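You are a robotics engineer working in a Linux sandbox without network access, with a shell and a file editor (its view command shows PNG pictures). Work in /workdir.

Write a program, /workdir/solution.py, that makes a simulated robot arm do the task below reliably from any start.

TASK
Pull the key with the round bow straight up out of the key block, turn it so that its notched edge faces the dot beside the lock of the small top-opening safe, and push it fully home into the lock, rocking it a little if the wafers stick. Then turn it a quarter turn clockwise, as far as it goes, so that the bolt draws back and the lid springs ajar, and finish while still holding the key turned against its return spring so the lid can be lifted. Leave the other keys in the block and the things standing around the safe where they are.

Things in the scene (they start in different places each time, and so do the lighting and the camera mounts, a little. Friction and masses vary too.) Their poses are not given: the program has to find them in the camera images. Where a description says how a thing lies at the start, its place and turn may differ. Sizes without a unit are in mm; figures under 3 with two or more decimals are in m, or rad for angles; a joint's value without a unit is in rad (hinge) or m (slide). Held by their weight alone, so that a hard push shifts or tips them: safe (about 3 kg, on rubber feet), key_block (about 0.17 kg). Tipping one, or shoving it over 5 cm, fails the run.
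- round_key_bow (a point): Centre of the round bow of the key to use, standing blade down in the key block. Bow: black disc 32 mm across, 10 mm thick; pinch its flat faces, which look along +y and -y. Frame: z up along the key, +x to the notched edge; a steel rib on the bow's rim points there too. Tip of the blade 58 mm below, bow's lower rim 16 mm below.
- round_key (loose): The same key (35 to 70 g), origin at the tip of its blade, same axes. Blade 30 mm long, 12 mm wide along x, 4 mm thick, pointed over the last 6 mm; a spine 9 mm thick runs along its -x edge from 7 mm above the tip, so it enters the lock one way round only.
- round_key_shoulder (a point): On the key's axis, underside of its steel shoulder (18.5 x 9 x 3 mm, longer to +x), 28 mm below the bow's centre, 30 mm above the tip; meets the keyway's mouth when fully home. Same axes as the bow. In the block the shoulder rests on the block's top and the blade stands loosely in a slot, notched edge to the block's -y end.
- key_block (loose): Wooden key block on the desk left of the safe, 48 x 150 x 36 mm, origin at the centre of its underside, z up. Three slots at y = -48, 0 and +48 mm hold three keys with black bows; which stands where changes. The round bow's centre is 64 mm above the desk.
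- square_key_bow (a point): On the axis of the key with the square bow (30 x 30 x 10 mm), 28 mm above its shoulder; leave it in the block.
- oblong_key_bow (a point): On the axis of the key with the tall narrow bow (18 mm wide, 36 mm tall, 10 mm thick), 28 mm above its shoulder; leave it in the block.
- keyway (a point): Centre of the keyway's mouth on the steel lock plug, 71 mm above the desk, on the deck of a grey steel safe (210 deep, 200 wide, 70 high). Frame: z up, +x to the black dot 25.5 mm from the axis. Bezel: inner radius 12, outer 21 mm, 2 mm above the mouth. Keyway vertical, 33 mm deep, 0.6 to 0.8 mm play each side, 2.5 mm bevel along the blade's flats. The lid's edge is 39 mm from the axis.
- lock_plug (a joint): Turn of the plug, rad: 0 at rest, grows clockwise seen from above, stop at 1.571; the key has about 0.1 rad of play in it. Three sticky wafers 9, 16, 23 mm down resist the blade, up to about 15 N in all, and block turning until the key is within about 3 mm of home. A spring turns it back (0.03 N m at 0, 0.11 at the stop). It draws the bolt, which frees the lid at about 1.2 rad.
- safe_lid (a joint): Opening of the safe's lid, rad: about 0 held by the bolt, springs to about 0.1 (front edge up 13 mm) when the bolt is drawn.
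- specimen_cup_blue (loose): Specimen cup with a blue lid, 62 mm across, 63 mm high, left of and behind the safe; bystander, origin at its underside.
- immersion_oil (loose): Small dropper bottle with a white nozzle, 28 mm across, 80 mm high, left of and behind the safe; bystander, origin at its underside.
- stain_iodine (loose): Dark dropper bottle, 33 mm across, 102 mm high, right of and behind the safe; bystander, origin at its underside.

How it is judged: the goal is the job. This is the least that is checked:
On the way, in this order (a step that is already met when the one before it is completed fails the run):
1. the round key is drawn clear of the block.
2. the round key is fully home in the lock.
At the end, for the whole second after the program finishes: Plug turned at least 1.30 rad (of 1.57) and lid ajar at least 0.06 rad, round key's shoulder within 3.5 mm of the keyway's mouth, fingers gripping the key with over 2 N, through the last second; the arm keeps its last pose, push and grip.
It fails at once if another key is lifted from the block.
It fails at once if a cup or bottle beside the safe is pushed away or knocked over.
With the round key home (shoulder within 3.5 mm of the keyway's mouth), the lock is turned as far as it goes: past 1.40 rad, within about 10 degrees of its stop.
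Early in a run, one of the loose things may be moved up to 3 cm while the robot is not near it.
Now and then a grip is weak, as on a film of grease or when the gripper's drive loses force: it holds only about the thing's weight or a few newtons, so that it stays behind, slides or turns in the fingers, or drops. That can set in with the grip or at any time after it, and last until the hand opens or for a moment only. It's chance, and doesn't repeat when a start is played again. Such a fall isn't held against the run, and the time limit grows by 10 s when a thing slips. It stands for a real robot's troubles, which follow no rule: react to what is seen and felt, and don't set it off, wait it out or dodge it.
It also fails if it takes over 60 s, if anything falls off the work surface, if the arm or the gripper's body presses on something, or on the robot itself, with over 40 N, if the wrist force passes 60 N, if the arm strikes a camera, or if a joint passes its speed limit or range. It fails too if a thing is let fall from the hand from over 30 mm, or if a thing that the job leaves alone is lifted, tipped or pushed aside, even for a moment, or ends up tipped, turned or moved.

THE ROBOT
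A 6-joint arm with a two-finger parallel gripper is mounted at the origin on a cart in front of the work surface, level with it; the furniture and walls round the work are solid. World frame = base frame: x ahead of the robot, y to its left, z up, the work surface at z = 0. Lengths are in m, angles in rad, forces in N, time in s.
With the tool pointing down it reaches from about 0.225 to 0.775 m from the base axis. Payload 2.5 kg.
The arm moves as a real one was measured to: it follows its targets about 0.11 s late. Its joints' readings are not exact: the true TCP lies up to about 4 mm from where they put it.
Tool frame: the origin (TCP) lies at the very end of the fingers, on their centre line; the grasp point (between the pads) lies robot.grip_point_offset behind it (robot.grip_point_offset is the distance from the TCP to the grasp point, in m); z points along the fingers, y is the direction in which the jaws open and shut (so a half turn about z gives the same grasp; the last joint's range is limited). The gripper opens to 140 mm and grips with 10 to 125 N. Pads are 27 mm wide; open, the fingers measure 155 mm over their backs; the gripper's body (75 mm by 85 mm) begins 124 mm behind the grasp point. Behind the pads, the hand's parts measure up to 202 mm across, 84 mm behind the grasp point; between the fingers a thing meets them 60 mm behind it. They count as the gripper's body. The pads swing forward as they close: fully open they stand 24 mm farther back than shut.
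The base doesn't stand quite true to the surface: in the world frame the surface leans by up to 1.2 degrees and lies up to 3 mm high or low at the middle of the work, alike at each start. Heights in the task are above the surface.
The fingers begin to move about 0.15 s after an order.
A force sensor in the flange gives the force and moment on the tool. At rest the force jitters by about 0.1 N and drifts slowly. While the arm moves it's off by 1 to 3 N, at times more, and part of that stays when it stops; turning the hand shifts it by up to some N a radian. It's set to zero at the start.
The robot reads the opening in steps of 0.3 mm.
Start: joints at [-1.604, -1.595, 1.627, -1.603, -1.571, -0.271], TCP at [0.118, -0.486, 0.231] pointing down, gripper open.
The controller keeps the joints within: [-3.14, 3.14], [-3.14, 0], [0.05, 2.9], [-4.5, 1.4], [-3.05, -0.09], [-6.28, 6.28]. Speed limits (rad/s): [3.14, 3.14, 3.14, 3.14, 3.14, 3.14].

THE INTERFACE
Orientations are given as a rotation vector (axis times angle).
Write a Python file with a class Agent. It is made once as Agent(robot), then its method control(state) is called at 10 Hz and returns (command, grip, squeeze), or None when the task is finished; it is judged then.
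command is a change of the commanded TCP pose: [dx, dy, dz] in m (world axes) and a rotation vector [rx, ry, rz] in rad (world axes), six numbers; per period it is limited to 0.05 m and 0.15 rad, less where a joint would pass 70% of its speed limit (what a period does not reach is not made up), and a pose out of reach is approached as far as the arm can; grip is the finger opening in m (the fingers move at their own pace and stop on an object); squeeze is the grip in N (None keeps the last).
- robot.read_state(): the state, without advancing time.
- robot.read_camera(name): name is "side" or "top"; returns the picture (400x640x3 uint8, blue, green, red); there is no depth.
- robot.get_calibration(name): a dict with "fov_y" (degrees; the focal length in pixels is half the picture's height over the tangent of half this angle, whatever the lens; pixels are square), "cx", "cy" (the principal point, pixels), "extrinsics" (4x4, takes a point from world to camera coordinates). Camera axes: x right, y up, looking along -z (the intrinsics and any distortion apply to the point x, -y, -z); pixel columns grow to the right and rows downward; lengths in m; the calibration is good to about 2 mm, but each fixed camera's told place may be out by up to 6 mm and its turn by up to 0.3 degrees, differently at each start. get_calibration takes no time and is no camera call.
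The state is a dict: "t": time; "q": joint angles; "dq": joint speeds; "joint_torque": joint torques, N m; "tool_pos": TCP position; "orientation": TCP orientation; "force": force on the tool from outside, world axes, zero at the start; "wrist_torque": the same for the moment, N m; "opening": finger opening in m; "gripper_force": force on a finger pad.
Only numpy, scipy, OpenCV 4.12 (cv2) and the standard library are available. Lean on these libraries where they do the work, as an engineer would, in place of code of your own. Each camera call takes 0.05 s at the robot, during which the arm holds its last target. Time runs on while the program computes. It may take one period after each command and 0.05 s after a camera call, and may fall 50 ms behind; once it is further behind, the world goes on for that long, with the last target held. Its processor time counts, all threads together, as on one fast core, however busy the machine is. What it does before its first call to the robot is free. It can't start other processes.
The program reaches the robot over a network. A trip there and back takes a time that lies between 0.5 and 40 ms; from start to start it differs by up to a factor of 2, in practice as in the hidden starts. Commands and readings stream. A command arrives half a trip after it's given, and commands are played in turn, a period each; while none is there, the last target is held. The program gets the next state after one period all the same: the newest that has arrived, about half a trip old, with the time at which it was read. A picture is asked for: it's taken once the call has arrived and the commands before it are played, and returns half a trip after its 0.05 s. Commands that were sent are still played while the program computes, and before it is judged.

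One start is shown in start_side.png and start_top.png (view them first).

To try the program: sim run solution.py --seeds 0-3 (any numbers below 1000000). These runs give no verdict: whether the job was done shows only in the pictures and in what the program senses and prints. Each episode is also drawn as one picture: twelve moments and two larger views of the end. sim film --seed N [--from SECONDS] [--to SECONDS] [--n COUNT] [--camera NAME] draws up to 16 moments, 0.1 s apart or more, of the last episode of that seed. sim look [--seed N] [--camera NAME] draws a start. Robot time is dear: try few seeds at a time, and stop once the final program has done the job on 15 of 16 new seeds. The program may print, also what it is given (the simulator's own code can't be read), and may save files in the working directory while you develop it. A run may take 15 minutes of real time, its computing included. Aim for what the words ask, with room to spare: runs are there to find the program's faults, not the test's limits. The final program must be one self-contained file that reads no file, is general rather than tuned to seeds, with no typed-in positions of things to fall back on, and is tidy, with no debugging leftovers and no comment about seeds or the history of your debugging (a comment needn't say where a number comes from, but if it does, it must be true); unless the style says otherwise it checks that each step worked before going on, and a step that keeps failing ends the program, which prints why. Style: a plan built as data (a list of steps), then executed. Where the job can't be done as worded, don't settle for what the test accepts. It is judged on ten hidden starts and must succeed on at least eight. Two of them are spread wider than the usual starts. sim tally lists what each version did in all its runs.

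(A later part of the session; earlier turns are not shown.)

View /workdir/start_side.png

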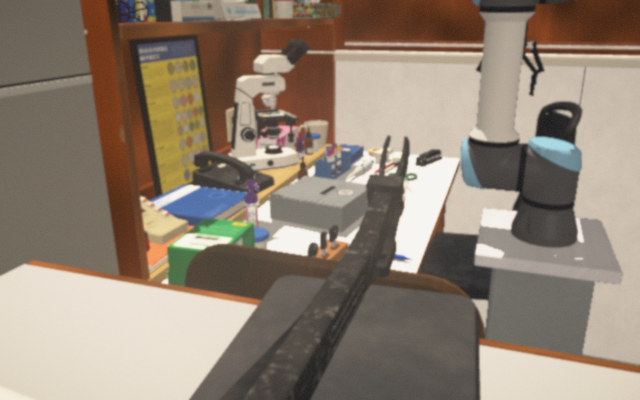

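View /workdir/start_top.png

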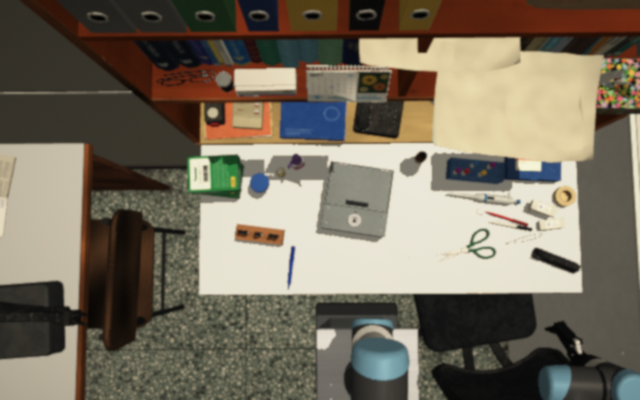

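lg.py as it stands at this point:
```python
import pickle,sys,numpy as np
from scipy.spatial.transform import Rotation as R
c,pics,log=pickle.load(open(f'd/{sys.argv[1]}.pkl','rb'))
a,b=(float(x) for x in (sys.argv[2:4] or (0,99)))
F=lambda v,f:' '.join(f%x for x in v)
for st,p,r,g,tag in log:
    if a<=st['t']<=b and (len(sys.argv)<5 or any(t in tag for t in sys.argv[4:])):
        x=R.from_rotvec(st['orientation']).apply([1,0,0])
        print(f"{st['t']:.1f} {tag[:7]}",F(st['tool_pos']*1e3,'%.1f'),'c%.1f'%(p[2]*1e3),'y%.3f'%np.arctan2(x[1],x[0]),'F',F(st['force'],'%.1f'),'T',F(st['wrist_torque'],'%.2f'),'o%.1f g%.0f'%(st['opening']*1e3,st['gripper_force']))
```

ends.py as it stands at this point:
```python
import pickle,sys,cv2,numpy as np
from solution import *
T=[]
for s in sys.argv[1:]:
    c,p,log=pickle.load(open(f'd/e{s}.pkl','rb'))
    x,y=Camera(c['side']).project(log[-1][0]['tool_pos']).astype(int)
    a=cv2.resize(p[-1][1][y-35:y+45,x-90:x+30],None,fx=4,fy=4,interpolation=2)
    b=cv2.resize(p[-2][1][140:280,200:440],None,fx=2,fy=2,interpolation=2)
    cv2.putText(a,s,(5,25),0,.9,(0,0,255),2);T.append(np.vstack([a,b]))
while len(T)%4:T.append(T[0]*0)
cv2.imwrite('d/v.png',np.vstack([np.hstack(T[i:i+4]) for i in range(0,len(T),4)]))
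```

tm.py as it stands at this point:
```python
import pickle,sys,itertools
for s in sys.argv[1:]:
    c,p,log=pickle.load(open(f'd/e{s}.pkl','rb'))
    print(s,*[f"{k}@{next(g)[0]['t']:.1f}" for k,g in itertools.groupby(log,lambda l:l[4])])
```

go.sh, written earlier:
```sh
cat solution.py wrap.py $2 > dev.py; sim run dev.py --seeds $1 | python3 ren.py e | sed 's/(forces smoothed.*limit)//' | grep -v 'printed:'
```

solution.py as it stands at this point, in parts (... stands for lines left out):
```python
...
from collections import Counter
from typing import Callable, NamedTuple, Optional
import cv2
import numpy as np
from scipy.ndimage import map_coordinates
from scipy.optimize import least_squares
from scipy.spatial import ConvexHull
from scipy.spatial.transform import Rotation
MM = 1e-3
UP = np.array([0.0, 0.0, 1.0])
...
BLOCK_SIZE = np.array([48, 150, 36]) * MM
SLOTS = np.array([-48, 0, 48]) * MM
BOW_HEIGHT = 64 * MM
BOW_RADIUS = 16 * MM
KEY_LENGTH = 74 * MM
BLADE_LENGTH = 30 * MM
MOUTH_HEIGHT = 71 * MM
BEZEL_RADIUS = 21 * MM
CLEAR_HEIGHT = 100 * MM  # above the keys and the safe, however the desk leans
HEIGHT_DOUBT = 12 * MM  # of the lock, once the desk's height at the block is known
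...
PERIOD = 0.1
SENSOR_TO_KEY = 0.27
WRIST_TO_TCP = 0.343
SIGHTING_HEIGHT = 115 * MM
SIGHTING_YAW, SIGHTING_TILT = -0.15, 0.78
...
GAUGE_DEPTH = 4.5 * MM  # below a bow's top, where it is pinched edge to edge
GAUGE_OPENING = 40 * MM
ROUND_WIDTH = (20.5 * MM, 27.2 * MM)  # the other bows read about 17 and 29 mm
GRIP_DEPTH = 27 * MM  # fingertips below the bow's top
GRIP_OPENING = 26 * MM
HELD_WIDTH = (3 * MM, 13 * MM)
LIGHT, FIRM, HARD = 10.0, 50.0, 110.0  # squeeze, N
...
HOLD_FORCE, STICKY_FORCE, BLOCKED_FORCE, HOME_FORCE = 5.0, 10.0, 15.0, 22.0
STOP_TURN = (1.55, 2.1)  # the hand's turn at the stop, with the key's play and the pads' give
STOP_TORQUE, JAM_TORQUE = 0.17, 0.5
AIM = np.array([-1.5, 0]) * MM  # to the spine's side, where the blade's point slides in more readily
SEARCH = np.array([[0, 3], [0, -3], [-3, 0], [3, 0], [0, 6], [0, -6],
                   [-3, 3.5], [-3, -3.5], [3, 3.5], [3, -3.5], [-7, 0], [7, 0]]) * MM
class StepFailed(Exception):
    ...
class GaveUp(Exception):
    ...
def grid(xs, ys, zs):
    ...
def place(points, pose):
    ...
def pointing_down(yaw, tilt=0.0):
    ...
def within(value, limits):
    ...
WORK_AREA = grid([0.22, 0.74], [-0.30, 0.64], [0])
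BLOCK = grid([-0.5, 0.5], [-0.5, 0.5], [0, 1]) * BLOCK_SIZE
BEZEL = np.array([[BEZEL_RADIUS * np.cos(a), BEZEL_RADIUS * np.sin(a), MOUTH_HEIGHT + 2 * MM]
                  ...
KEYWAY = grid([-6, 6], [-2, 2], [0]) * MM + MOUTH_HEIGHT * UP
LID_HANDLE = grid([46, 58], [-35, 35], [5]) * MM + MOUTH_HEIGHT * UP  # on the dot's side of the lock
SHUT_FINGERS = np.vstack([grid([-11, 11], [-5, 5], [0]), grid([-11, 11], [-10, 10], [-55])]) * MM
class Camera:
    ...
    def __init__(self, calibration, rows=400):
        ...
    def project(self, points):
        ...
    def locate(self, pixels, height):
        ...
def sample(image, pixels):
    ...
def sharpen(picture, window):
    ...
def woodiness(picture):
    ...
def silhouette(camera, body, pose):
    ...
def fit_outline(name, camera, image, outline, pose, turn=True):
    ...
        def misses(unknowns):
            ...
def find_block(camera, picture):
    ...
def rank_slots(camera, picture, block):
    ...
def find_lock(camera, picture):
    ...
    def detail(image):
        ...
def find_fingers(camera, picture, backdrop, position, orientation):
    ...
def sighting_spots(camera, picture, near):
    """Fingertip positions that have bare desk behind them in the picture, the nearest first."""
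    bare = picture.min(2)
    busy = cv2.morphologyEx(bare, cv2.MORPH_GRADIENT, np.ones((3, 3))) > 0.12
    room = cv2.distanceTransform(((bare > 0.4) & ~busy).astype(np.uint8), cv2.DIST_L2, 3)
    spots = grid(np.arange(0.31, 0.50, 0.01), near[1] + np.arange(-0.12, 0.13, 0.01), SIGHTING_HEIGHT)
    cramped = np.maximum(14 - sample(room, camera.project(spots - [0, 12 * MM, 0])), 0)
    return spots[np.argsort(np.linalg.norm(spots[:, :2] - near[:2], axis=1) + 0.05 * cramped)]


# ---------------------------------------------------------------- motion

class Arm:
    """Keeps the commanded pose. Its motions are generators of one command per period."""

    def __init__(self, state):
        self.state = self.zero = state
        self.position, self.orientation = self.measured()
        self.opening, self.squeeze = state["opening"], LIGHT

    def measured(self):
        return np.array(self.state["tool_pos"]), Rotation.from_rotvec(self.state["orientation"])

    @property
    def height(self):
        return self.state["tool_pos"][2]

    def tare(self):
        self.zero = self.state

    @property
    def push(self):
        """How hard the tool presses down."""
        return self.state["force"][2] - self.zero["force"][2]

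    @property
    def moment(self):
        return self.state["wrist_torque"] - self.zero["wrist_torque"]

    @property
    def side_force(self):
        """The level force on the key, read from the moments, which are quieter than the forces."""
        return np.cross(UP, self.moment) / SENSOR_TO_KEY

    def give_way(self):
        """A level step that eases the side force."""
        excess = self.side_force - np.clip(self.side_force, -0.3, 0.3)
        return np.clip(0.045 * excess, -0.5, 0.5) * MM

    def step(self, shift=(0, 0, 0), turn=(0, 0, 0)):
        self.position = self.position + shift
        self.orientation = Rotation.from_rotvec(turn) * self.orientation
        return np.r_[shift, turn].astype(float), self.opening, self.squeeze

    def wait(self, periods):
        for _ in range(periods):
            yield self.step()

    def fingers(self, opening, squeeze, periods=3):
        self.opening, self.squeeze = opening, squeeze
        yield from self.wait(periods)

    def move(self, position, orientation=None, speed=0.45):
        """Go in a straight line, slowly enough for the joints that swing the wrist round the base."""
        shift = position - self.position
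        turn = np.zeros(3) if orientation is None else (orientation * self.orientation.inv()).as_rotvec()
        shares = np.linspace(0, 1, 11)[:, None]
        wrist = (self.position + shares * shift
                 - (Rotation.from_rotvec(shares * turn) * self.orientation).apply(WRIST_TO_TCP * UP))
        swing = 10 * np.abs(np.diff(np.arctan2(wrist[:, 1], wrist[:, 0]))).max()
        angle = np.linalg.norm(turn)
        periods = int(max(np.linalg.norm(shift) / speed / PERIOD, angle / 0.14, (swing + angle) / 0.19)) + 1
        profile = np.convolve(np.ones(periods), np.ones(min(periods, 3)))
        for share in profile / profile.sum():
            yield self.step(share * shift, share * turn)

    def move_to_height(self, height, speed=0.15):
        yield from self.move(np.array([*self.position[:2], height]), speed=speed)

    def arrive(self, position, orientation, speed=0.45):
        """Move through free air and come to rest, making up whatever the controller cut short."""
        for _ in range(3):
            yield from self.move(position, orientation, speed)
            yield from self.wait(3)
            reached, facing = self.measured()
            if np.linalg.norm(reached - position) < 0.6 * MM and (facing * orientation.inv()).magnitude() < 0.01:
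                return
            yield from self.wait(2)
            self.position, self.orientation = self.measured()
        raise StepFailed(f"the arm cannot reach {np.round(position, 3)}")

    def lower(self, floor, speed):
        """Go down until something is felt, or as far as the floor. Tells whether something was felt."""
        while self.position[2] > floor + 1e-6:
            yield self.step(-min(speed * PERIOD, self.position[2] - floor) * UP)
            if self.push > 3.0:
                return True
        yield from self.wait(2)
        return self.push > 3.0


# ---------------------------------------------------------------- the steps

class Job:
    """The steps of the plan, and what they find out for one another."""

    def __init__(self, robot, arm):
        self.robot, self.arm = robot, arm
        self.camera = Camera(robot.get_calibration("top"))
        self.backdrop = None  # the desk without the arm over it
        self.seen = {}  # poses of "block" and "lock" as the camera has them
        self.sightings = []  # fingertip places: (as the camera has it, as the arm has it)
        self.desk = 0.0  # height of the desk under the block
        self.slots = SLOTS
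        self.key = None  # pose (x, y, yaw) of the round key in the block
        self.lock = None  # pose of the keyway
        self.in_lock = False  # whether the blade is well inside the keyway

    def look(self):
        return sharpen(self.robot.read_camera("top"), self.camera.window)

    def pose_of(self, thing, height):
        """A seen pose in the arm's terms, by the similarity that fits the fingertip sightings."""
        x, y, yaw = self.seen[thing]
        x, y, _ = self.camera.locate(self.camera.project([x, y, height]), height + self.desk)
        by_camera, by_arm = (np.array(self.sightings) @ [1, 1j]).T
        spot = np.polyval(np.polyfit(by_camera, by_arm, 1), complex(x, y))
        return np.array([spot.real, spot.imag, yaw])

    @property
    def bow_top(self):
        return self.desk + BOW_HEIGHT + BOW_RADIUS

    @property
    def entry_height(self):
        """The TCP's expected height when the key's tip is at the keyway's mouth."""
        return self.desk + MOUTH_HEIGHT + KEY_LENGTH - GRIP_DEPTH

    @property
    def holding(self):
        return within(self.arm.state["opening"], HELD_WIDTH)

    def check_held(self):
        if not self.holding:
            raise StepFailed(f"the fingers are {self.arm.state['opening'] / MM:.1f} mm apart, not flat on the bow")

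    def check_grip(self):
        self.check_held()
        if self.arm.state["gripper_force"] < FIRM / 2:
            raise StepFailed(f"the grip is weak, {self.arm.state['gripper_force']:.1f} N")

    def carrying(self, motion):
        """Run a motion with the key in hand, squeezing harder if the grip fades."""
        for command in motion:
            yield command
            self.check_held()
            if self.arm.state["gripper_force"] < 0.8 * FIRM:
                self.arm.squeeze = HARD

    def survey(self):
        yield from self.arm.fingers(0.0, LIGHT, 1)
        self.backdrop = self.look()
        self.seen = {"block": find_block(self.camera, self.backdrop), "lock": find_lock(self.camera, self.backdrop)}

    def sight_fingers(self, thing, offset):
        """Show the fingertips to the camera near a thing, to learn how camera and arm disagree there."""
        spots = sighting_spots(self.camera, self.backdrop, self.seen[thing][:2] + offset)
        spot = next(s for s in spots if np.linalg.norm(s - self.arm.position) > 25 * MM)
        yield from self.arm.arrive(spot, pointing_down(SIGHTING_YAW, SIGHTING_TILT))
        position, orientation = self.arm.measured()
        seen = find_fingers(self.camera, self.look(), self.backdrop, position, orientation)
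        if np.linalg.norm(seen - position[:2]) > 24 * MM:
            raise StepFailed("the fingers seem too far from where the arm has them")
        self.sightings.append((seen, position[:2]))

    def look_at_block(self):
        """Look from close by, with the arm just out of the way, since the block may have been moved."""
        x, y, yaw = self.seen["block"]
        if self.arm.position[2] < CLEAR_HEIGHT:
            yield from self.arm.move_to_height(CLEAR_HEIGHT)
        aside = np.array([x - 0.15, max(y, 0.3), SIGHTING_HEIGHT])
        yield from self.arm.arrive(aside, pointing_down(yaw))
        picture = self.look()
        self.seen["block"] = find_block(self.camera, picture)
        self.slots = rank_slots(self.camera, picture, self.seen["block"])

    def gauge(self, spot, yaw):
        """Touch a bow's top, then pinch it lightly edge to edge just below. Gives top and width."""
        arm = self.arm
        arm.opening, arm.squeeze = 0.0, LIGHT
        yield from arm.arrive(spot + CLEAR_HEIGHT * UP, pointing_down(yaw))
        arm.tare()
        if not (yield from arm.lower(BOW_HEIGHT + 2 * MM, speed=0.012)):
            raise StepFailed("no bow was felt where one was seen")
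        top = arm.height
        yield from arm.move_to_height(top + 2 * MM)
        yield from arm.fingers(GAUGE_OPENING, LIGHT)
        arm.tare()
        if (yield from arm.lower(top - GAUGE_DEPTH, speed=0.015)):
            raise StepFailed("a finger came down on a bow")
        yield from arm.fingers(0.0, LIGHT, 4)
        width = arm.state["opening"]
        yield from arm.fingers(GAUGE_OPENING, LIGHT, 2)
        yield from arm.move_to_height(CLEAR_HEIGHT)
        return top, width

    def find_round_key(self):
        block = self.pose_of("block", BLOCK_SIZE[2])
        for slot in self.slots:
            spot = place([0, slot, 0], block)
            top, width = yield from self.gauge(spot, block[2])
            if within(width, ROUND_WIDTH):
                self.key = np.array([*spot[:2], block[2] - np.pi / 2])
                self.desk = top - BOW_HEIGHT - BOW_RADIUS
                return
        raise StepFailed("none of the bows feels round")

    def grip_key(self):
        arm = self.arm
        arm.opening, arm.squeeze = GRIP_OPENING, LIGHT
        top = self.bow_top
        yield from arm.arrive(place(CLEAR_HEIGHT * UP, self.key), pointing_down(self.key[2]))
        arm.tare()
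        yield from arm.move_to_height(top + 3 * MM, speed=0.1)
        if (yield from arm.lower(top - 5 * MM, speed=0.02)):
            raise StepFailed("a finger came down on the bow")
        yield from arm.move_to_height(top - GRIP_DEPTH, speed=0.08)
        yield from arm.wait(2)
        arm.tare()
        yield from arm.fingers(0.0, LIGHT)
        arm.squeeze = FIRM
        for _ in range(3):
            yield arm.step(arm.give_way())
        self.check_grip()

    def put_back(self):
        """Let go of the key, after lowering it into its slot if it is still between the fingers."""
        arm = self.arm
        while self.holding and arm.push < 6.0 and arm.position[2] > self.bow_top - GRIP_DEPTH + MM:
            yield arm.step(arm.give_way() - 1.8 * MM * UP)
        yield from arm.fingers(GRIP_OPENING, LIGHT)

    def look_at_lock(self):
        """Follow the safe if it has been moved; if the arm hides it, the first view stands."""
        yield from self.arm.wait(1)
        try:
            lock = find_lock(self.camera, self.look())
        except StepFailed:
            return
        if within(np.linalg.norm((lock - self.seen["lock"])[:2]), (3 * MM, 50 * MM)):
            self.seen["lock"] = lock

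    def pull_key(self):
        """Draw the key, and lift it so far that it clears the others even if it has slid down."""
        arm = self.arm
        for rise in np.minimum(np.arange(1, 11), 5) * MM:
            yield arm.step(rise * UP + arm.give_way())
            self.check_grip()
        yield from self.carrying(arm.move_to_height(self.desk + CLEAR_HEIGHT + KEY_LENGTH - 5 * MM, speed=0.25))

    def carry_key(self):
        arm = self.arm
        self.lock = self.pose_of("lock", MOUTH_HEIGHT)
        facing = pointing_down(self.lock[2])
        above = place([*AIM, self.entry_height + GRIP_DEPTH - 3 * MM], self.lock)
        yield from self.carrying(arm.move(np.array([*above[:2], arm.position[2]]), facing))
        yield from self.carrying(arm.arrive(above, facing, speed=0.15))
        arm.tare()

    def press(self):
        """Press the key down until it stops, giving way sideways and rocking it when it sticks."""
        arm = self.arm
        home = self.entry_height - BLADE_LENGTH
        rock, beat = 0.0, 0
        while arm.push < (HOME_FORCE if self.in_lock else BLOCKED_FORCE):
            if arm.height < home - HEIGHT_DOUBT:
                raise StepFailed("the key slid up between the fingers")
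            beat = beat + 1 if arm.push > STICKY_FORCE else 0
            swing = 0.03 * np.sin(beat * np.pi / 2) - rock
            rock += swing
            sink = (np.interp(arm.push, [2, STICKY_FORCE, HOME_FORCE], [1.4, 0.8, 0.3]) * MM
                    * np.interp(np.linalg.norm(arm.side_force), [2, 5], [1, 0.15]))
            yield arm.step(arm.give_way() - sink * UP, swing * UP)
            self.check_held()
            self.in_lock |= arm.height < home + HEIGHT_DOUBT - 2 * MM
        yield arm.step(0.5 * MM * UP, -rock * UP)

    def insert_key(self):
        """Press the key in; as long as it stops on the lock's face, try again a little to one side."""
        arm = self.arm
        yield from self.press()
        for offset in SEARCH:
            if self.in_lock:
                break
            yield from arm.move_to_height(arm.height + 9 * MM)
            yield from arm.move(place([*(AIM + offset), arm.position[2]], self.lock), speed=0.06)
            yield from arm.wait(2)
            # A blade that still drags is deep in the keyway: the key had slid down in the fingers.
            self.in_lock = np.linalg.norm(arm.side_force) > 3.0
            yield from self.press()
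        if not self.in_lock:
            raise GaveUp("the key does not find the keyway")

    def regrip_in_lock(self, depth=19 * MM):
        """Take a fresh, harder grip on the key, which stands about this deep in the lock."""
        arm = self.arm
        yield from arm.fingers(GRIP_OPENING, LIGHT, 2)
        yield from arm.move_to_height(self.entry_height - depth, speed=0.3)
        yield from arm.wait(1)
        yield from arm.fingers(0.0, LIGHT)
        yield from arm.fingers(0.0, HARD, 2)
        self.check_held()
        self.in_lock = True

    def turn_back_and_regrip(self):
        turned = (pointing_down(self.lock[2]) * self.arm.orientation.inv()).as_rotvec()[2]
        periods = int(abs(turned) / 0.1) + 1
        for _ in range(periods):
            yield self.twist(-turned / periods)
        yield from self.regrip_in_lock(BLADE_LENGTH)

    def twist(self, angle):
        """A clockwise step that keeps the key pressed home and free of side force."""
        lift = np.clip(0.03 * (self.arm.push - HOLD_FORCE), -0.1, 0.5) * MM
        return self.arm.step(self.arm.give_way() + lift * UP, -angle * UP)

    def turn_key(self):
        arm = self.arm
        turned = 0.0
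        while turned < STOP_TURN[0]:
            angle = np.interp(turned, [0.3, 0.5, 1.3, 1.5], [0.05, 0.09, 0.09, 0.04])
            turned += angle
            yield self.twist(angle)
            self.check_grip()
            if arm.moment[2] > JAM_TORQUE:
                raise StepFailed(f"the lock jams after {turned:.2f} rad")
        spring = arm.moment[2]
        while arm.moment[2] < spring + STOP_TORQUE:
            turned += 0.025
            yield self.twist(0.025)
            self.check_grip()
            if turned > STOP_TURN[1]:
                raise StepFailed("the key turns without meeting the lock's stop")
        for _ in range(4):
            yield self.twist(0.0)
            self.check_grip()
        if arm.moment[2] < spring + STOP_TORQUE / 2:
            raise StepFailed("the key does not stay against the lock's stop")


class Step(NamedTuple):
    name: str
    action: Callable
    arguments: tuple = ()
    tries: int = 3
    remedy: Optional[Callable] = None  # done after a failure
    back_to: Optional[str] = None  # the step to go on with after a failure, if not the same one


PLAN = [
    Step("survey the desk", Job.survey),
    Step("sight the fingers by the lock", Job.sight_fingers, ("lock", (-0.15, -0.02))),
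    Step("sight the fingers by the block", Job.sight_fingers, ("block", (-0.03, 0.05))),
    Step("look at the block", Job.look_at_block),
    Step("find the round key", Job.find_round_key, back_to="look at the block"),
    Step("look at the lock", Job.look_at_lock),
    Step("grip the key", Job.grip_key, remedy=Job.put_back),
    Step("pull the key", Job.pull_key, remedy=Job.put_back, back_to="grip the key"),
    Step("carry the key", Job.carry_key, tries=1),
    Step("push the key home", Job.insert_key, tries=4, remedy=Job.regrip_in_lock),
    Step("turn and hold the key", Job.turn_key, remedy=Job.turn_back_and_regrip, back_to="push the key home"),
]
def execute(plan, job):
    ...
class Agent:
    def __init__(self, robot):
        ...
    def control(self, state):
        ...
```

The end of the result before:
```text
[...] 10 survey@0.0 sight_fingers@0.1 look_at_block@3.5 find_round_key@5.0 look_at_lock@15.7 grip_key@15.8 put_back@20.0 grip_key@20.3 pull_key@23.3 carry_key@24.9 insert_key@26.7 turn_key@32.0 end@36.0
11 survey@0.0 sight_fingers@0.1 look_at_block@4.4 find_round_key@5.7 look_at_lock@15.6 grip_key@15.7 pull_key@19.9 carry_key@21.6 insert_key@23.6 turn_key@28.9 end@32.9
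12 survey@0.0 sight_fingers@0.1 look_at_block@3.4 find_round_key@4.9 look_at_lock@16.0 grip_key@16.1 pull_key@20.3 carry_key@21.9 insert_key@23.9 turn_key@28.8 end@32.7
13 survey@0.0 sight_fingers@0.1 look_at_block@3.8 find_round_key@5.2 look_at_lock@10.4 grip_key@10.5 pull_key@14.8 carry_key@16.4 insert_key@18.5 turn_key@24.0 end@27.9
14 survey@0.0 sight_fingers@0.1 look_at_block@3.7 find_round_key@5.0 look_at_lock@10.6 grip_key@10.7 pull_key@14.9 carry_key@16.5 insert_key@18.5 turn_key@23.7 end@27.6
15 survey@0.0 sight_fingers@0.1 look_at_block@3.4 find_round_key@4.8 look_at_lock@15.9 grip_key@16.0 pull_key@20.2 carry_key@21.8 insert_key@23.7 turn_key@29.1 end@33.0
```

```bash
cd /workdir; python3 lg.py e9 19.0 28.6 | cut -d' ' -f1,2,5,8-; python3 lg.py e10 19.5 20.3; python3 ends.py 6 7 8 9 10 11 12 13 14 15
cat > mv.py <<'E'
import pickle,sys,numpy as np
from solution import *
np.set_printoptions(precision=1,suppress=True,linewidth=200)
for s in sys.argv[1:]:
    c,p,log=pickle.load(open(f'd/e{s}.pkl','rb'));cam=Camera(c['top']);o=[]
    for f in (find_block,find_lock):
        r=[]
        for st,im in p[:-1]:
            try:r.append(f(cam,sharpen(im,cam.window))*[1e3,1e3,57.3])
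            except StepFailed: r.append(np.full(3,np.nan))
        o.append(np.array(r)-r[0])
    print(s,'block look',o[0][3],'end',o[0][-1]-o[0][3],'lock',o[1][3],o[1][4],'spots',p[1][0]['tool_pos'][:2]*1e3,p[2][0]['tool_pos'][:2]*1e3)
E
python3 mv.py $(seq 0 15)
```

View /workdir/d/v.png

```text
19.1 grip_ke 48.4 F -0.1 -0.3 1.4 T -0.07 0.09 0.01 o7.8 g55
19.2 grip_ke 48.4 F -0.3 -0.3 1.3 T -0.08 0.09 0.02 o7.8 g55
19.3 pull_ke 48.4 F 0.0 -0.1 1.3 T -0.08 0.10 0.01 o7.8 g55
19.4 pull_ke 48.5 F 0.2 0.1 -0.4 T 0.00 -0.01 0.01 o7.8 g55
19.5 pull_ke 49.1 F -0.2 0.5 -1.4 T -0.02 0.01 0.00 o7.8 g55
19.6 pull_ke 50.9 F -0.3 -0.5 -1.4 T -0.02 0.02 -0.00 o7.8 g55
19.7 pull_ke 53.7 F -0.0 -0.3 -1.0 T -0.02 0.01 -0.00 o7.8 g55
19.8 pull_ke 57.6 F -0.1 -0.5 -0.9 T -0.02 0.01 -0.00 o7.8 g55
19.9 pull_ke 62.3 F -0.1 0.9 -1.6 T -0.03 0.02 0.01 o7.8 g55
20.0 pull_ke 67.3 F -1.2 -0.1 -1.8 T -0.04 0.02 0.01 o7.8 g55
20.1 pull_ke 72.3 F 0.4 0.1 -1.8 T -0.04 0.02 0.00 o7.8 g55
20.2 pull_ke 77.3 F 0.3 -0.1 -2.0 T -0.03 0.02 0.01 o7.8 g55
20.3 pull_ke 82.3 F -0.1 -0.4 -2.0 T -0.05 0.01 0.01 o7.8 g55
20.4 pull_ke 87.4 F -0.5 0.5 -2.2 T -0.04 0.03 0.01 o7.8 g55
20.5 pull_ke 94.0 F 0.3 -0.9 -1.5 T -0.02 0.01 0.01 o7.8 g55
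20.6 pull_ke 105.6 F -0.5 -0.4 -2.5 T -0.03 0.03 -0.01 o7.8 g55
20.7 pull_ke 122.9 F 0.8 -0.2 -1.3 T -0.03 0.02 0.00 o7.8 g55
20.8 pull_ke 141.1 F -0.2 -1.1 0.5 T -0.00 0.01 -0.02 o7.8 g55
20.9 carry_k 154.8 F 0.1 0.5 0.2 T -0.01 0.01 -0.01 o7.8 g55
21.0 carry_k 162.3 F -0.5 0.2 -0.5 T 0.19 0.04 -0.00 o7.8 g55
21.1 carry_k 163.9 F -0.6 1.7 -0.9 T 0.22 0.04 0.00 o7.8 g55
21.2 carry_k 164.1 F -1.2 1.7 -1.6 T 0.23 0.06 -0.00 o7.8 g55
21.3 carry_k 164.2 F 0.5 0.8 -1.5 T 0.03 0.02 0.01 o7.8 g55
21.4 carry_k 164.3 F -1.1 -0.4 -1.7 T -0.04 0.02 -0.00 o7.8 g55
21.5 carry_k 164.4 F -1.4 1.1 -0.5 T -0.02 0.02 0.01 o7.8 g55
21.6 carry_k 164.4 F -1.3 -0.1 -2.0 T -0.03 0.02 -0.00 o7.8 g55
21.7 carry_k 164.3 F -1.8 2.4 -1.3 T -0.04 0.02 0.01 o7.8 g55
21.8 carry_k 164.3 F -1.3 1.4 -1.3 T -0.03 0.01 -0.00 o7.8 g55
21.9 carry_k 164.3 F -0.8 1.6 -0.2 T -0.03 0.01 0.01 o7.8 g55
22.0 carry_k 164.3 F -1.4 1.5 0.3 T -0.02 0.01 -0.01 o7.8 g55
22.1 carry_k 164.3 F -1.2 1.8 -0.5 T -0.03 0.02 -0.01 o7.8 g55
22.2 carry_k 164.2 F -1.1 2.4 0.1 T -0.03 0.01 -0.01 o7.8 g55
22.3 carry_k 164.3 F -2.1 2.1 -2.2 T -0.25 -0.02 -0.02 o7.8 g55
22.4 carry_k 164.2 F -1.0 1.0 -0.8 T -0.30 -0.02 -0.02 o7.8 g55
22.5 carry_k 163.5 F -0.8 0.5 0.2 T -0.29 -0.03 -0.03 o7.8 g55
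22.6 carry_k 157.7 F -0.4 2.0 0.1 T -0.07 -0.01 -0.02 o7.8 g55
22.7 carry_k 146.8 F -1.5 2.7 -2.0 T 0.07 0.02 -0.03 o7.8 g54
22.8 carry_k 139.3 F -1.5 2.0 -1.5 T -0.02 0.01 -0.02 o9.2 g17
22.9 carry_k 137.4 F -1.5 1.7 -0.8 T -0.02 0.01 -0.02 o9.5 g14
23.0 insert_ 137.2 F -1.8 2.0 -0.9 T -0.02 -0.01 -0.01 o9.5 g14
23.1 insert_ 137.0 F -1.9 1.7 -0.3 T -0.03 -0.01 -0.01 o9.5 g14
23.2 insert_ 136.0 F -1.8 1.7 -1.2 T -0.03 -0.01 -0.01 o9.5 g14
23.3 insert_ 134.6 F -1.7 2.3 -0.5 T -0.02 -0.00 -0.02 o9.5 g14
23.4 insert_ 133.2 F -1.6 2.6 -1.2 T -0.02 -0.01 -0.03 o9.5 g14
23.5 insert_ 131.8 F -1.6 3.1 -0.9 T -0.03 -0.01 -0.03 o9.5 g14
23.6 insert_ 130.4 F -1.3 2.6 -0.7 T -0.02 0.01 -0.03 o9.5 g14
23.7 insert_ 129.0 F -1.5 2.3 -1.0 T -0.03 0.01 -0.02 o9.5 g14
23.8 insert_ 127.6 F -1.4 2.3 -1.3 T -0.03 0.01 -0.01 o9.5 g14
23.9 insert_ 126.2 F -1.7 1.7 -1.3 T -0.02 0.01 -0.02 o9.5 g14
24.0 insert_ 124.8 F -1.7 2.1 -0.8 T -0.02 0.00 -0.01 o9.5 g14
24.1 insert_ 123.4 F -1.4 1.9 -0.9 T -0.02 0.01 -0.01 o9.5 g14
24.2 insert_ 122.0 F -1.8 1.9 -1.2 T -0.02 -0.00 -0.01 o9.5 g14
24.3 insert_ 120.6 F -1.2 2.1 -1.0 T -0.02 -0.00 -0.03 o9.5 g14
24.4 insert_ 119.2 F -1.1 1.9 -1.0 T -0.02 -0.01 -0.01 o9.5 g14
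24.5 insert_ 117.8 F -0.9 2.5 -1.0 T -0.02 0.01 -0.03 o9.5 g14
24.6 insert_ 116.4 F -0.8 2.3 -1.0 T -0.04 0.00 -0.02 o9.5 g14
24.7 insert_ 115.0 F -1.2 2.0 -0.3 T -0.02 0.01 -0.02 o9.5 g14
24.8 insert_ 113.6 F -1.0 2.3 -0.4 T -0.02 0.01 -0.02 o9.5 g14
24.9 insert_ 112.2 F -1.4 2.1 -0.7 T -0.02 0.01 -0.02 o9.5 g14
25.0 insert_ 110.8 F -2.0 2.6 -0.4 T -0.02 0.00 -0.01 o9.5 g14
25.1 insert_ 109.4 F -2.0 2.5 -1.2 T -0.03 -0.01 -0.02 o9.5 g14
25.2 insert_ 108.0 F -1.5 3.5 -1.1 T -0.02 -0.00 -0.03 o9.5 g14
25.3 insert_ 106.6 F -1.9 2.8 -0.9 T -0.04 0.00 -0.04 o9.5 g14
25.4 insert_ 105.2 F -1.8 2.6 -0.5 T -0.03 -0.00 -0.03 o9.5 g14
25.5 insert_ 103.9 F -1.4 1.6 -0.5 T -0.23 -0.03 -0.01 o9.5 g14
25.6 insert_ 102.5 F -1.5 1.0 -0.9 T -0.31 -0.04 -0.01 o9.5 g14
25.7 insert_ 101.1 F -1.2 1.3 -0.8 T -0.31 -0.04 -0.02 o9.5 g14
25.8 insert_ 99.7 F -1.4 1.2 -0.4 T -0.27 -0.02 -0.02 o9.5 g14
25.9 insert_ 98.3 F -2.1 1.5 -1.0 T -0.24 -0.03 -0.02 o9.5 g14
26.0 insert_ 96.9 F -2.0 1.6 -0.1 T -0.21 0.06 -0.02 o9.5 g14
26.1 insert_ 95.6 F -1.6 1.8 1.3 T -0.14 -0.03 -0.01 o9.5 g14
26.2 insert_ 94.2 F -1.7 2.0 1.2 T -0.13 -0.02 -0.01 o9.5 g14
26.3 insert_ 92.8 F -1.2 2.6 1.3 T -0.13 -0.02 -0.01 o9.5 g14
26.4 insert_ 91.5 F -1.3 2.4 1.6 T -0.13 -0.03 -0.02 o9.5 g14
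26.5 insert_ 90.2 F -2.3 2.5 4.9 T -0.11 0.47 -0.03 o6.1 g109
26.6 insert_ 88.9 F -2.8 2.3 4.4 T -0.13 0.42 -0.03 o6.1 g110
26.7 insert_ 87.8 F -2.6 2.3 4.9 T -0.12 0.40 -0.02 o6.1 g110
26.8 insert_ 86.4 F -1.4 2.2 0.5 T -0.17 -0.22 -0.02 o6.1 g109
26.9 insert_ 85.3 F -1.2 2.7 0.6 T -0.15 -0.19 -0.02 o6.1 g109
27.0 insert_ 84.1 F -3.1 2.4 6.3 T -0.06 0.46 -0.01 o6.1 g110
27.1 insert_ 82.9 F -3.4 2.2 7.1 T -0.12 0.56 -0.02 o6.1 g110
27.2 insert_ 81.8 F -3.3 2.0 6.4 T -0.11 0.47 -0.01 o6.1 g110
27.3 insert_ 80.9 F -3.9 2.3 7.2 T -0.11 0.42 -0.01 o6.1 g110
27.4 insert_ 79.8 F -1.0 2.0 1.6 T -0.10 -0.24 -0.02 o6.1 g109
27.5 insert_ 78.7 F -0.5 2.4 3.0 T -0.10 -0.20 -0.03 o6.1 g109
27.6 insert_ 77.5 F -1.4 2.5 3.3 T -0.11 -0.15 -0.03 o6.1 g109
27.7 insert_ 76.4 F -2.7 2.1 8.2 T -0.09 0.58 -0.02 o6.1 g110
27.8 insert_ 75.3 F -2.9 2.2 7.4 T -0.14 0.59 -0.03 o6.1 g110
27.9 insert_ 74.4 F -2.8 2.0 7.5 T -0.13 0.49 -0.02 o6.1 g110
28.0 insert_ 73.5 F -3.3 1.8 7.6 T -0.11 0.41 -0.02 o6.1 g110
28.1 insert_ 72.5 F -1.8 2.0 4.6 T -0.10 -0.17 -0.01 o6.1 g110
28.2 insert_ 71.9 F -6.6 2.8 18.3 T 0.14 1.60 -0.01 o6.1 g111
28.3 insert_ 71.6 F -9.9 2.6 27.1 T 0.16 2.78 -0.05 o6.1 g112
28.4 turn_ke 71.6 F -8.9 2.9 26.4 T -0.02 2.37 -0.05 o6.1 g112
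28.5 turn_ke 71.7 F -6.4 2.3 20.3 T -0.05 1.48 -0.00 o6.1 g112
28.6 turn_ke 71.9 F -2.2 2.1 10.8 T -0.18 0.04 0.02 o6.1 g111
19.5 grip_ke 443.6 181.8 44.9 c44.9 y-1.370 F -0.3 0.0 0.4 T -0.00 0.02 0.01 o26.1 g0
19.6 grip_ke 443.6 181.8 44.9 c44.9 y-1.370 F -0.5 -0.1 0.3 T -0.00 0.01 0.01 o20.0 g0
19.7 grip_ke 443.6 181.8 44.9 c44.9 y-1.370 F -1.1 -0.0 1.6 T -0.07 0.20 0.02 o9.5 g15
19.8 grip_ke 443.7 181.8 45.0 c44.9 y-1.370 F -1.6 -0.1 3.2 T -0.10 0.37 0.01 o7.8 g55
19.9 grip_ke 443.7 181.8 45.0 c44.9 y-1.370 F -1.4 -0.3 0.5 T -0.10 0.30 0.01 o8.5 g36
20.0 put_bac 443.6 181.8 44.9 c44.9 y-1.370 F -0.8 -0.3 1.5 T -0.04 0.08 0.01 o9.2 g18
20.1 put_bac 443.6 181.8 44.9 c44.9 y-1.370 F -0.6 -0.4 0.9 T -0.03 0.03 0.02 o9.2 g18
20.2 put_bac 443.5 181.8 44.9 c44.9 y-1.370 F -0.3 -0.3 0.5 T -0.00 0.03 0.02 o15.3 g0
20.3 grip_ke 443.5 181.8 44.9 c58.6 y-1.370 F -0.8 -0.0 0.5 T -0.00 0.01 0.02 o26.1 g0
0 block look [ 0.1  0.  -0. ] end [ 0.3  0.  -0.3] lock [  3.3 -17.4  -0. ] [  3.2 -17.4  -0.1] spots [340.    7.9] [419.9 443.1]
1 block look [ 0. -0. -0.] end [0.1 0.  0. ] lock [ 23.  -10.2  -0.2] [ 23.  -10.2  -0.2] spots [340.  -46.8] [390.  304.6]
2 block look [ 0.1 -0.1 -0. ] end [ 0.3 -0.  -0. ] lock [14.5 10.4 -0.2] [15.2 10.6 -0.2] spots [330.   -1.3] [419.9 420.1]
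3 block look [-0.  -0.1  0. ] end [0. 0. 0.] lock [20.7 -8.4  0.6] [20.7 -8.4  0.7] spots [320.  -15.9] [369.9 409.8]
4 block look [-0. -0. -0.] end [ 0.1 -0.   0. ] lock [18.  -9.1 -0.1] [17.9 -9.  -0.1] spots [320.  -17.1] [349.9 353.2]
5 block look [-0.  0.  0.] end [ 0. -0. -0.] lock [-25.7  12.1   0.3] [-25.8  12.1   0.3] spots [320.   98.2] [320.  462.2]
6 block look [-0. -0.  0.] end [0. 0. 0.] lock [23.2 -2.6  0.3] [23.3 -2.6  0.3] spots [320.  -78.4] [399.9 341.8]
7 block look [0. 0. 0.] end [0.5 0.2 0.5] lock [-13.4  -7.3   0.2] [-13.3  -7.2   0.1] spots [340.   15.6] [379.9 370.8]
8 block look [-0. -0.  0.] end [ 0. -0.  0.] lock [15.3  3.1 -0.1] [15.4  2.9 -0.2] spots [320.  -19.5] [409.9 319.2]
9 block look [-0.  -0.1  0. ] end [-0. -0.  0.] lock [18.6  7.5  0.1] [18.6  7.5  0.1] spots [350.   -2.9] [399.9 467. ]
10 block look [ 0.   0.1 -0. ] end [0.2 0.1 0.2] lock [  7.1 -19.6  -0. ] [  7.  -19.5  -0.2] spots [ 320.  -111.6] [360.  251.6]
11 block look [0.1 0.  0. ] end [-0.2 -0.   0.1] lock [-8.2 26.2 -0.3] [-8.1 26.2 -0.5] spots [310.   19.5] [350.  439.6]
12 block look [-0. -0.  0.] end [-0.  0. -0.] lock [-13.1   9.3   0.1] [-13.    9.3   0.2] spots [360.  -82.5] [440.  239.5]
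13 block look [ 0.1 -0.   0. ] end [-0. -0.  0.] lock [ -6.6 -26.7  -0. ] [ -6.6 -26.7  -0.1] spots [340.   67.4] [379.9 465.2]
14 block look [-0.1  0.6  0.1] end [ 1.6 -0.5  1.5] lock [20.8 -5.6 -0. ] [20.8 -5.5 -0.1] spots [360.  -74.8] [420.  343.5]
15 block look [ 0.  0. -0.] end [-0.1 -0.4 -0.1] lock [19.1 15.6 -0.3] [19.2 15.7 -0.3] spots [350.  -88.7] [419.9 259.6]
```

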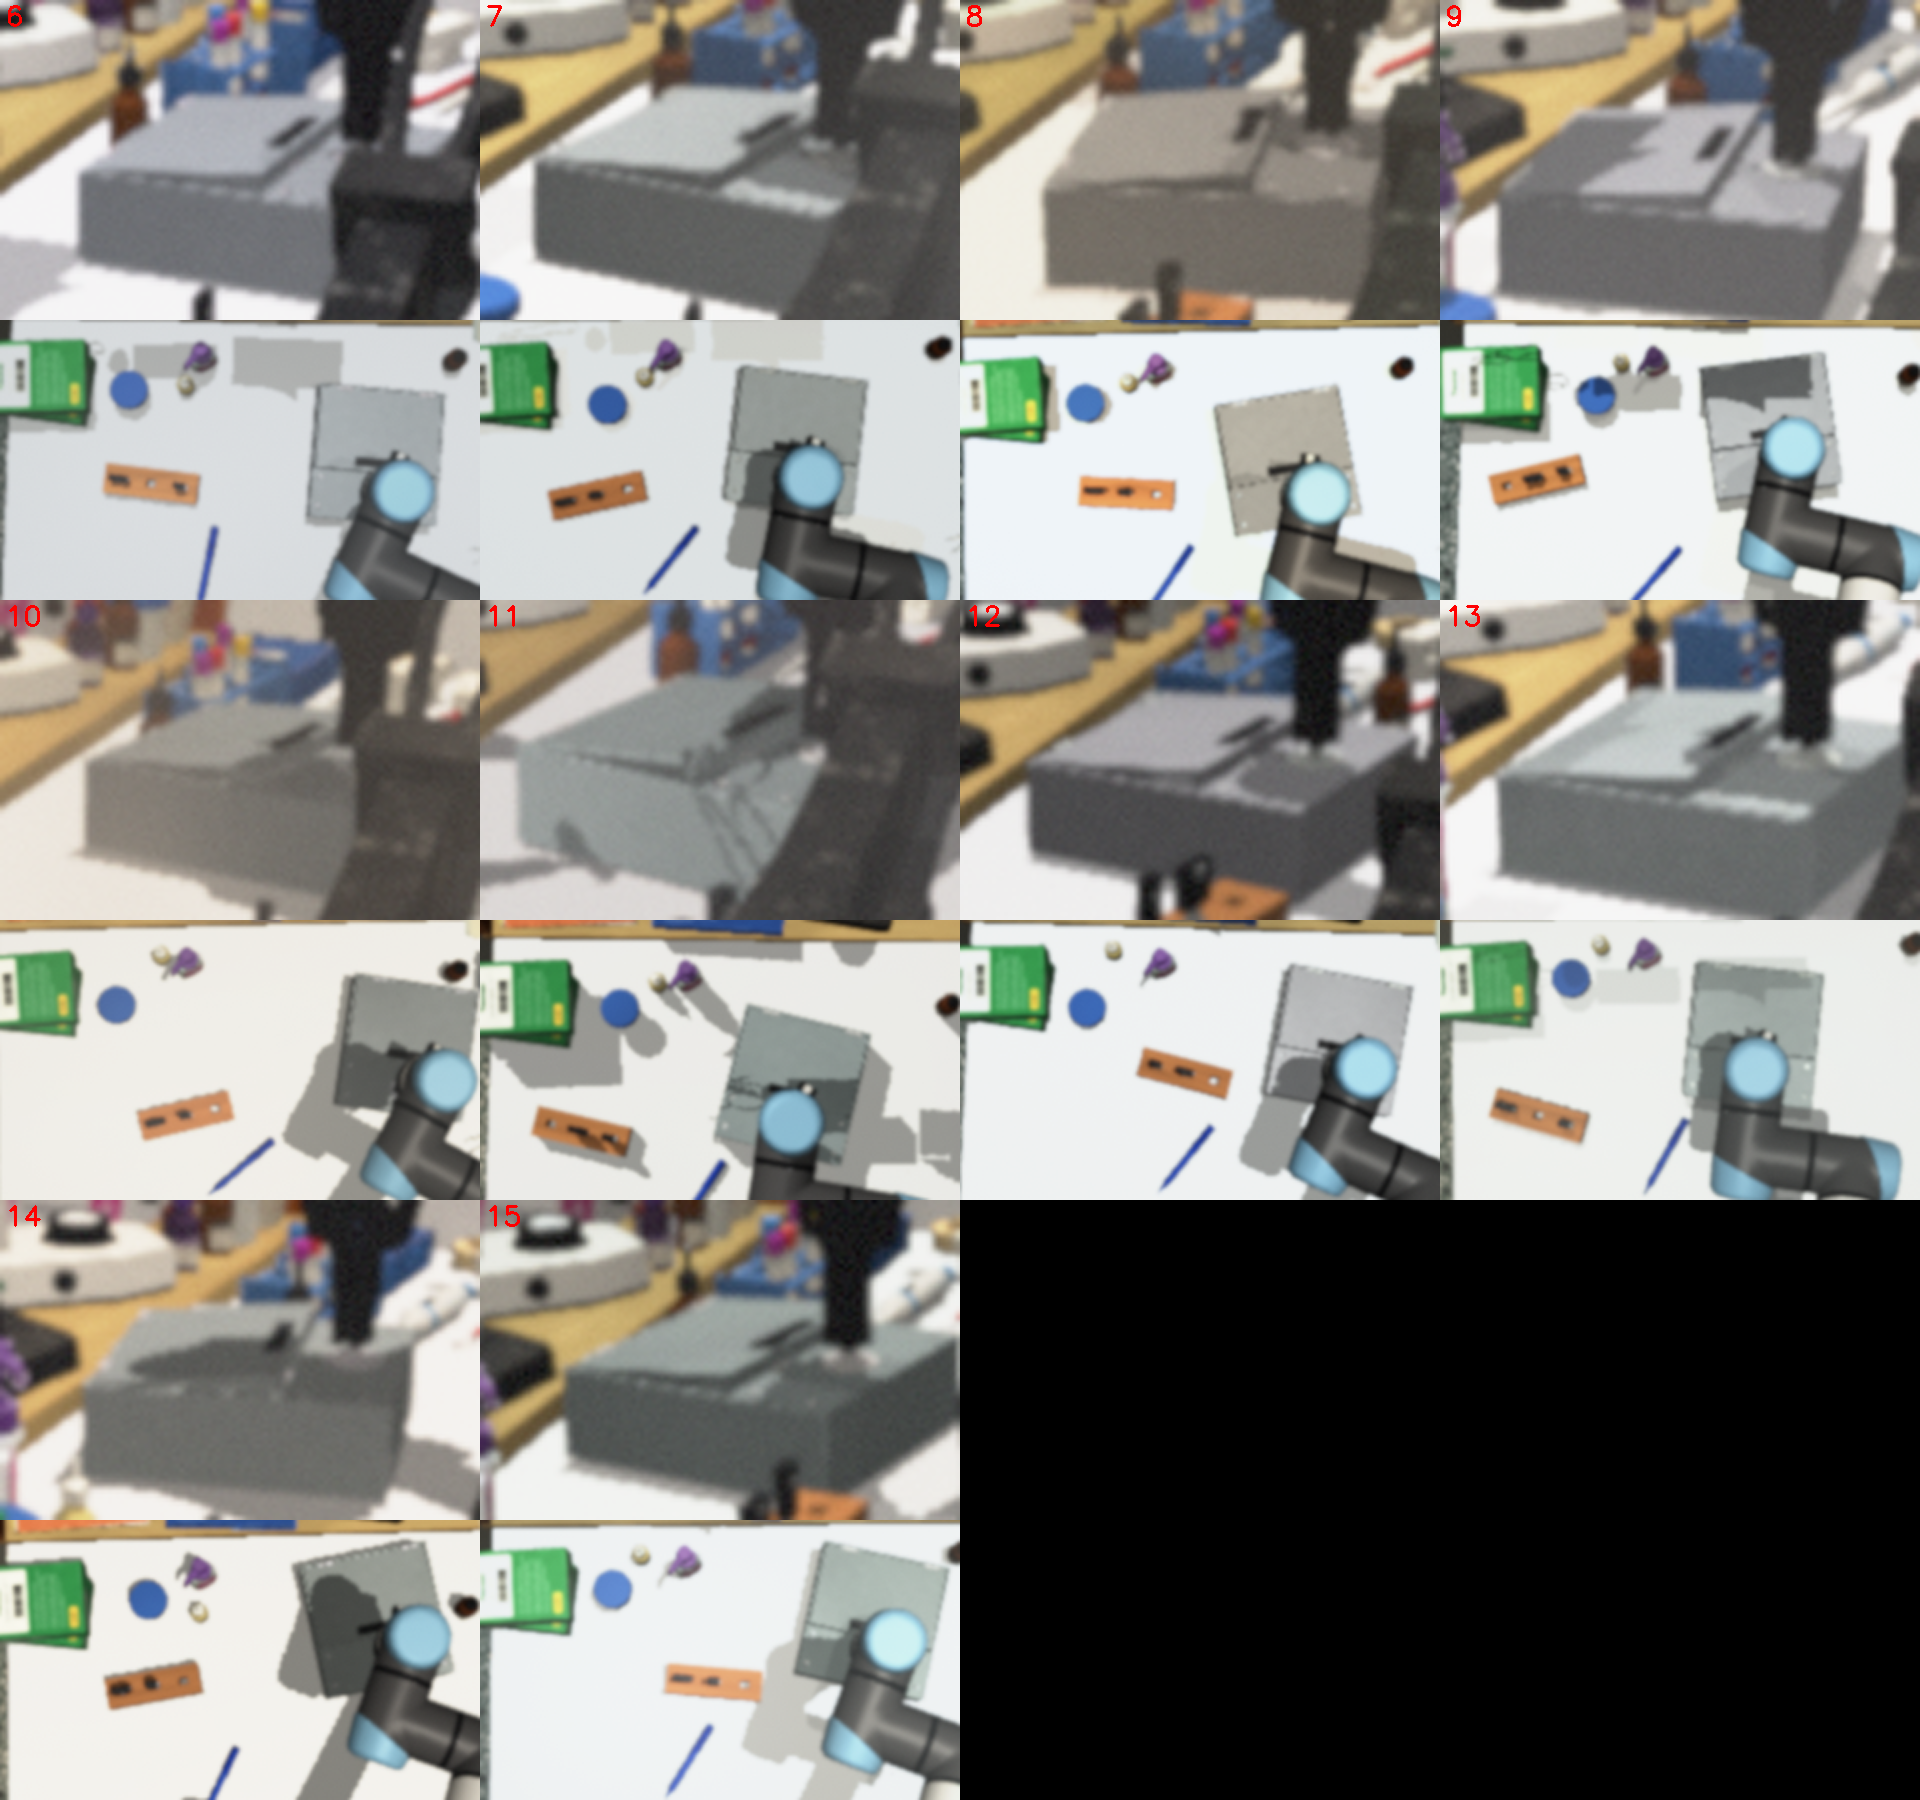

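```bash
cd /workdir; python3 - <<'E'
s=open('solution.py').read()
def rep(a,b):
    global s
    assert s.count(a)==1,a
    s=s.replace(a,b)
a=s.index("    def look_at_lock");b=s.index("    def pull_key")
s=s[:a]+s[b:]
a=s.index("    def look_at_block");b=s.index("    def gauge")
s=s[:a]+'''    def stand_aside(self):
        """Wait close in front of the block, where the arm hides neither it nor the lock."""
        x, y, yaw = self.seen["block"]
        if self.arm.position[2] < CLEAR_HEIGHT:
            yield from self.arm.move_to_height(CLEAR_HEIGHT)
        aside = np.array([x - 0.16, max(y, 0.3, self.seen["lock"][1] + 0.3), SIGHTING_HEIGHT])
        if np.linalg.norm(aside - self.arm.position) < 10 * MM:
            aside += [-0.04, 0.04, 0]  # the view from here has just failed
        yield from self.arm.arrive(aside, pointing_down(yaw))

    def look_at_block(self):
        yield from self.stand_aside()
        picture = self.look()
        self.seen["block"] = find_block(self.camera, picture)
        self.slots = rank_slots(self.camera, picture, self.seen["block"])

    def look_at_lock(self):
        """Look as late as the hand is still empty, since the safe may have been moved."""
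        yield from self.arm.wait(1)
        lock = find_lock(self.camera, self.look())
        if np.linalg.norm((lock - self.seen["lock"])[:2]) > 50 * MM:
            raise StepFailed("what looks like the lock is too far from where it first was")
        self.seen["lock"] = lock

'''+s[b:]
rep("Job.look_at_lock)","Job.look_at_lock, remedy=Job.stand_aside)")
rep("        return top, width\n",'''        if width < HELD_WIDTH[1]:
            raise StepFailed("the pinch missed the bow")
        return top, width
''')
open('solution.py','w').write(s)
E
cat > tB.py <<'E'

def tamper(a,tag,st,c,S={}):
    S[tag]=S.get(tag,0)+1
    if tag=='pull_key' and 'put_back' not in S and S[tag]>7: return c[0],0,10
    if tag=='turn_key' and 'turn_back_and_regrip' not in S and S[tag]>12: return c[0],0,10
    return c
E
cat > tC.py <<'E'

_p=Job.pose_of
Job.pose_of=lambda s,t,h:_p(s,t,h)+([0,.005,0] if t=='lock' else 0)
def tamper(a,tag,st,c,S={}):
    S[tag]=S.get(tag,0)+1
    if tag=='pull_key' and 'put_back' not in S: return c[0],.0105,10
    return c
E
cat > tD.py <<'E'

_c=Job.check_grip
Job.check_grip=lambda s:(s.check_held() if s.lock is None else _c(s))
def tamper(a,tag,st,c,S={}):
    S[tag]=S.get(tag,0)+1
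    if tag=='pull_key' and S[tag]<6: return c[0],.0105,50
    return c
E
sh go.sh 2 tB.py; sh go.sh 3 tC.py; sh go.sh 6 tD.py; python3 tm.py 2 3 6
mkdir -p L; for s in $(seq 200 239); do f=$(sim look --seed $s --camera top | grep -o '/workdir.*png'); mv $f L/$s.png; done
python3 - <<'E'
import pickle,glob
from solution import *
np.set_printoptions(precision=0,suppress=True)
cam=Camera(pickle.load(open('d/e3.pkl','rb'))[0]['top'])
for f in sorted(glob.glob('L/*')):
    p=sharpen(cv2.imread(f),cam.window)
    try:
        b,l=find_block(cam,p),find_lock(cam,p)
        print(f,b*[1e3,1e3,57],l*[1e3,1e3,57],sighting_spots(cam,p,l[:2]+(-.15,-.02))[0][:2]*1e3,sighting_spots(cam,p,b[:2]+(-.03,.05))[0][:2]*1e3)
    except StepFailed as e: print(f,e)
E
```

```text
seed 2: ran (34.34 s, 0.28 s of it while the program computed)
  peaks : {'wrist_N': 30.19, 'joint_speed': 0.57}
    gauge top 74.1 w 24.7
    15.4 s: could not pull the key: the grip is weak, 4.7 N
    Done: the key is home and held against the lock's stop.
    sight [4.7 0.7] [5.  2.4] desk -5.9
    home err [-2.8 -1.9 -4.8] end [-0.6 -1.9 -4.4] turn 1.88 Tz 0.42 push 5.1 grip 55
1 run
seed 3: ran (36.34 s, 0.28 s of it while the program computed)
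  peaks : {'wrist_N': 31.54, 'joint_speed': 0.64}
    gauge top 74.0 w 24.7
    15.1 s: could not pull the key: the grip is weak, 0.0 N
    Done: the key is home and held against the lock's stop.
    sight [-0.1 -8. ] [-1.3 -6.5] desk -6.0
    home err [-0.6 -5.4 -5. ] end [ 0.7 -4.9 -4.5] turn 1.91 Tz 0.40 push 5.2 grip 55
1 run
seed 6: ran (30.19 s, 0.24 s of it while the program computed)
  peaks : {'wrist_N': 34.29, 'joint_speed': 0.58}
    gauge top 73.1 w 24.7
    Done: the key is home and held against the lock's stop.
    sight [ 1. -5.] [-0.2 -3.6] desk -6.9
    home err [-2.7  0.2 12.6] end [-0.2  0.9 13. ] turn 1.91 Tz 0.44 push 4.9 grip 53
1 run
2 survey@0.0 sight_fingers@0.1 look_at_block@3.8 find_round_key@5.1 look_at_lock@10.6 grip_key@10.7 pull_key@14.9 put_back@15.4 grip_key@16.5 pull_key@19.5 carry_key@21.1 insert_key@23.2 turn_key@28.9 end@32.8
3 survey@0.0 sight_fingers@0.1 look_at_block@3.8 find_round_key@5.1 look_at_lock@10.6 grip_key@10.7 pull_key@14.9 put_back@15.1 grip_key@15.6 pull_key@18.6 carry_key@20.2 insert_key@22.4 turn_key@30.8 end@34.8
6 survey@0.0 sight_fingers@0.1 look_at_block@3.7 find_round_key@5.0 look_at_lock@10.6 grip_key@10.7 pull_key@14.9 carry_key@16.5 insert_key@18.6 turn_key@24.6 end@28.6
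L/200.png [401. 442.  -7.] [394. 139. -11.] [310. 149.] [330. 482.]
L/201.png [405. 341.  -1.] [403.  15.   1.] [310.  -5.] [330. 391.]
L/202.png [459. 270.  11.] [468. -68.   5.] [320. -88.] [380. 300.]
L/203.png [395. 461.  -3.] [423.  96.  -9.] [320.  86.] [320. 481.]
L/204.png [406. 335.  -8.] [452.  74.  -9.] [310.  14.] [340. 385.]
L/205.png [462. 377. -14.] [491.  52.  -9.] [340.  82.] [400. 427.]
L/206.png [487. 343.  12.] [472.  36.  -5.] [320.  16.] [400. 393.]
L/207.png [472. 401.  -7.] [438.  71.   3.] [310.   1.] [380. 461.]
L/208.png [462. 383.  14.] [441.  61.   0.] [330.  41.] [380. 463.]
L/209.png [360. 364.   7.] [388.  42. -14.] [310. 122.] [430. 414.]
L/210.png [367. 279.  -1.] [426. -34.   3.] [320. -34.] [340. 399.]
L/211.png [463. 326.   1.] [475. -54.   3.] [320. -74.] [380. 356.]
L/212.png [415. 322.   4.] [444. -14.   7.] [330. -34.] [340. 372.]
L/213.png [399. 383. -15.] [415.  58.  -4.] [320.  38.] [340. 433.]
L/214.png [474. 300. -16.] [463. -75.  12.] [310. -95.] [410. 350.]
L/215.png [501. 368.   1.] [515.  -0.   9.] [360. -20.] [420. 448.]
L/216.png [467. 226.  -3.] [ 464. -107.    0.] [ 320. -127.] [390. 276.]
L/217.png [496. 386.   7.] [528.  53.   4.] [380.  33.] [410. 436.]
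L/218.png [395. 284. -13.] [454. -16.   4.] [320. -36.] [320. 324.]
L/219.png [426. 386. -12.] [462.  -3.  14.] [320. -23.] [360. 436.]
L/220.png [407. 296.  17.] [450. -99.  12.] [ 310. -119.] [320. 326.]
L/221.png [406. 303.  -9.] [429. -81.   6.] [ 320. -101.] [340. 353.]
L/222.png [454. 249.   1.] [416. -34.  10.] [310. -54.] [380. 299.]
L/223.png [454. 203.   5.] [ 460. -105.   -5.] [ 310. -125.] [370. 253.]
L/224.png [432. 351.  14.] [411.  -3. -11.] [310.   7.] [340. 401.]
L/225.png [485. 364.   7.] [475.  10.  -8.] [320. -10.] [400. 414.]
L/226.png [489. 179. -17.] [ 484. -104.    8.] [ 330. -124.] [430. 249.]
L/227.png [437. 291.  16.] [411. -24.  -4.] [310. -44.] [350. 371.]
L/228.png [470. 346.  14.] [450.  35.  -8.] [310.  15.] [420. 456.]
L/229.png [404. 178.  -5.] [417. -86.  -5.] [320. -86.] [340. 248.]
L/230.png [439. 285.  13.] [424. -89.  14.] [ 310. -109.] [360. 305.]
L/231.png [453. 295. -12.] [455.  20.  -3.] [310.  -0.] [390. 345.]
L/232.png [425. 208.  -6.] [436. -73.  -8.] [310. -93.] [360. 258.]
L/233.png [468. 355.  -4.] [483.  20.  -1.] [ 420. -120.] [380. 435.]
L/234.png [477. 413. -10.] [497.  64.  -5.] [320.  74.] [410. 463.]
L/235.png [504. 308.  -7.] [458. -44. -14.] [340. -64.] [430. 358.]
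L/236.png [369. 284.   4.] [403. -76.   7.] [310. -96.] [310. 384.]
L/237.png [425. 303. -10.] [392. -57.   7.] [ 310. -127.] [360. 353.]
L/238.png [515. 322.  -6.] [476.  21.   2.] [360.   1.] [440. 372.]
L/239.png [489. 414. -17.] [421.  79.  -4.] [310.  59.] [430. 474.]
```

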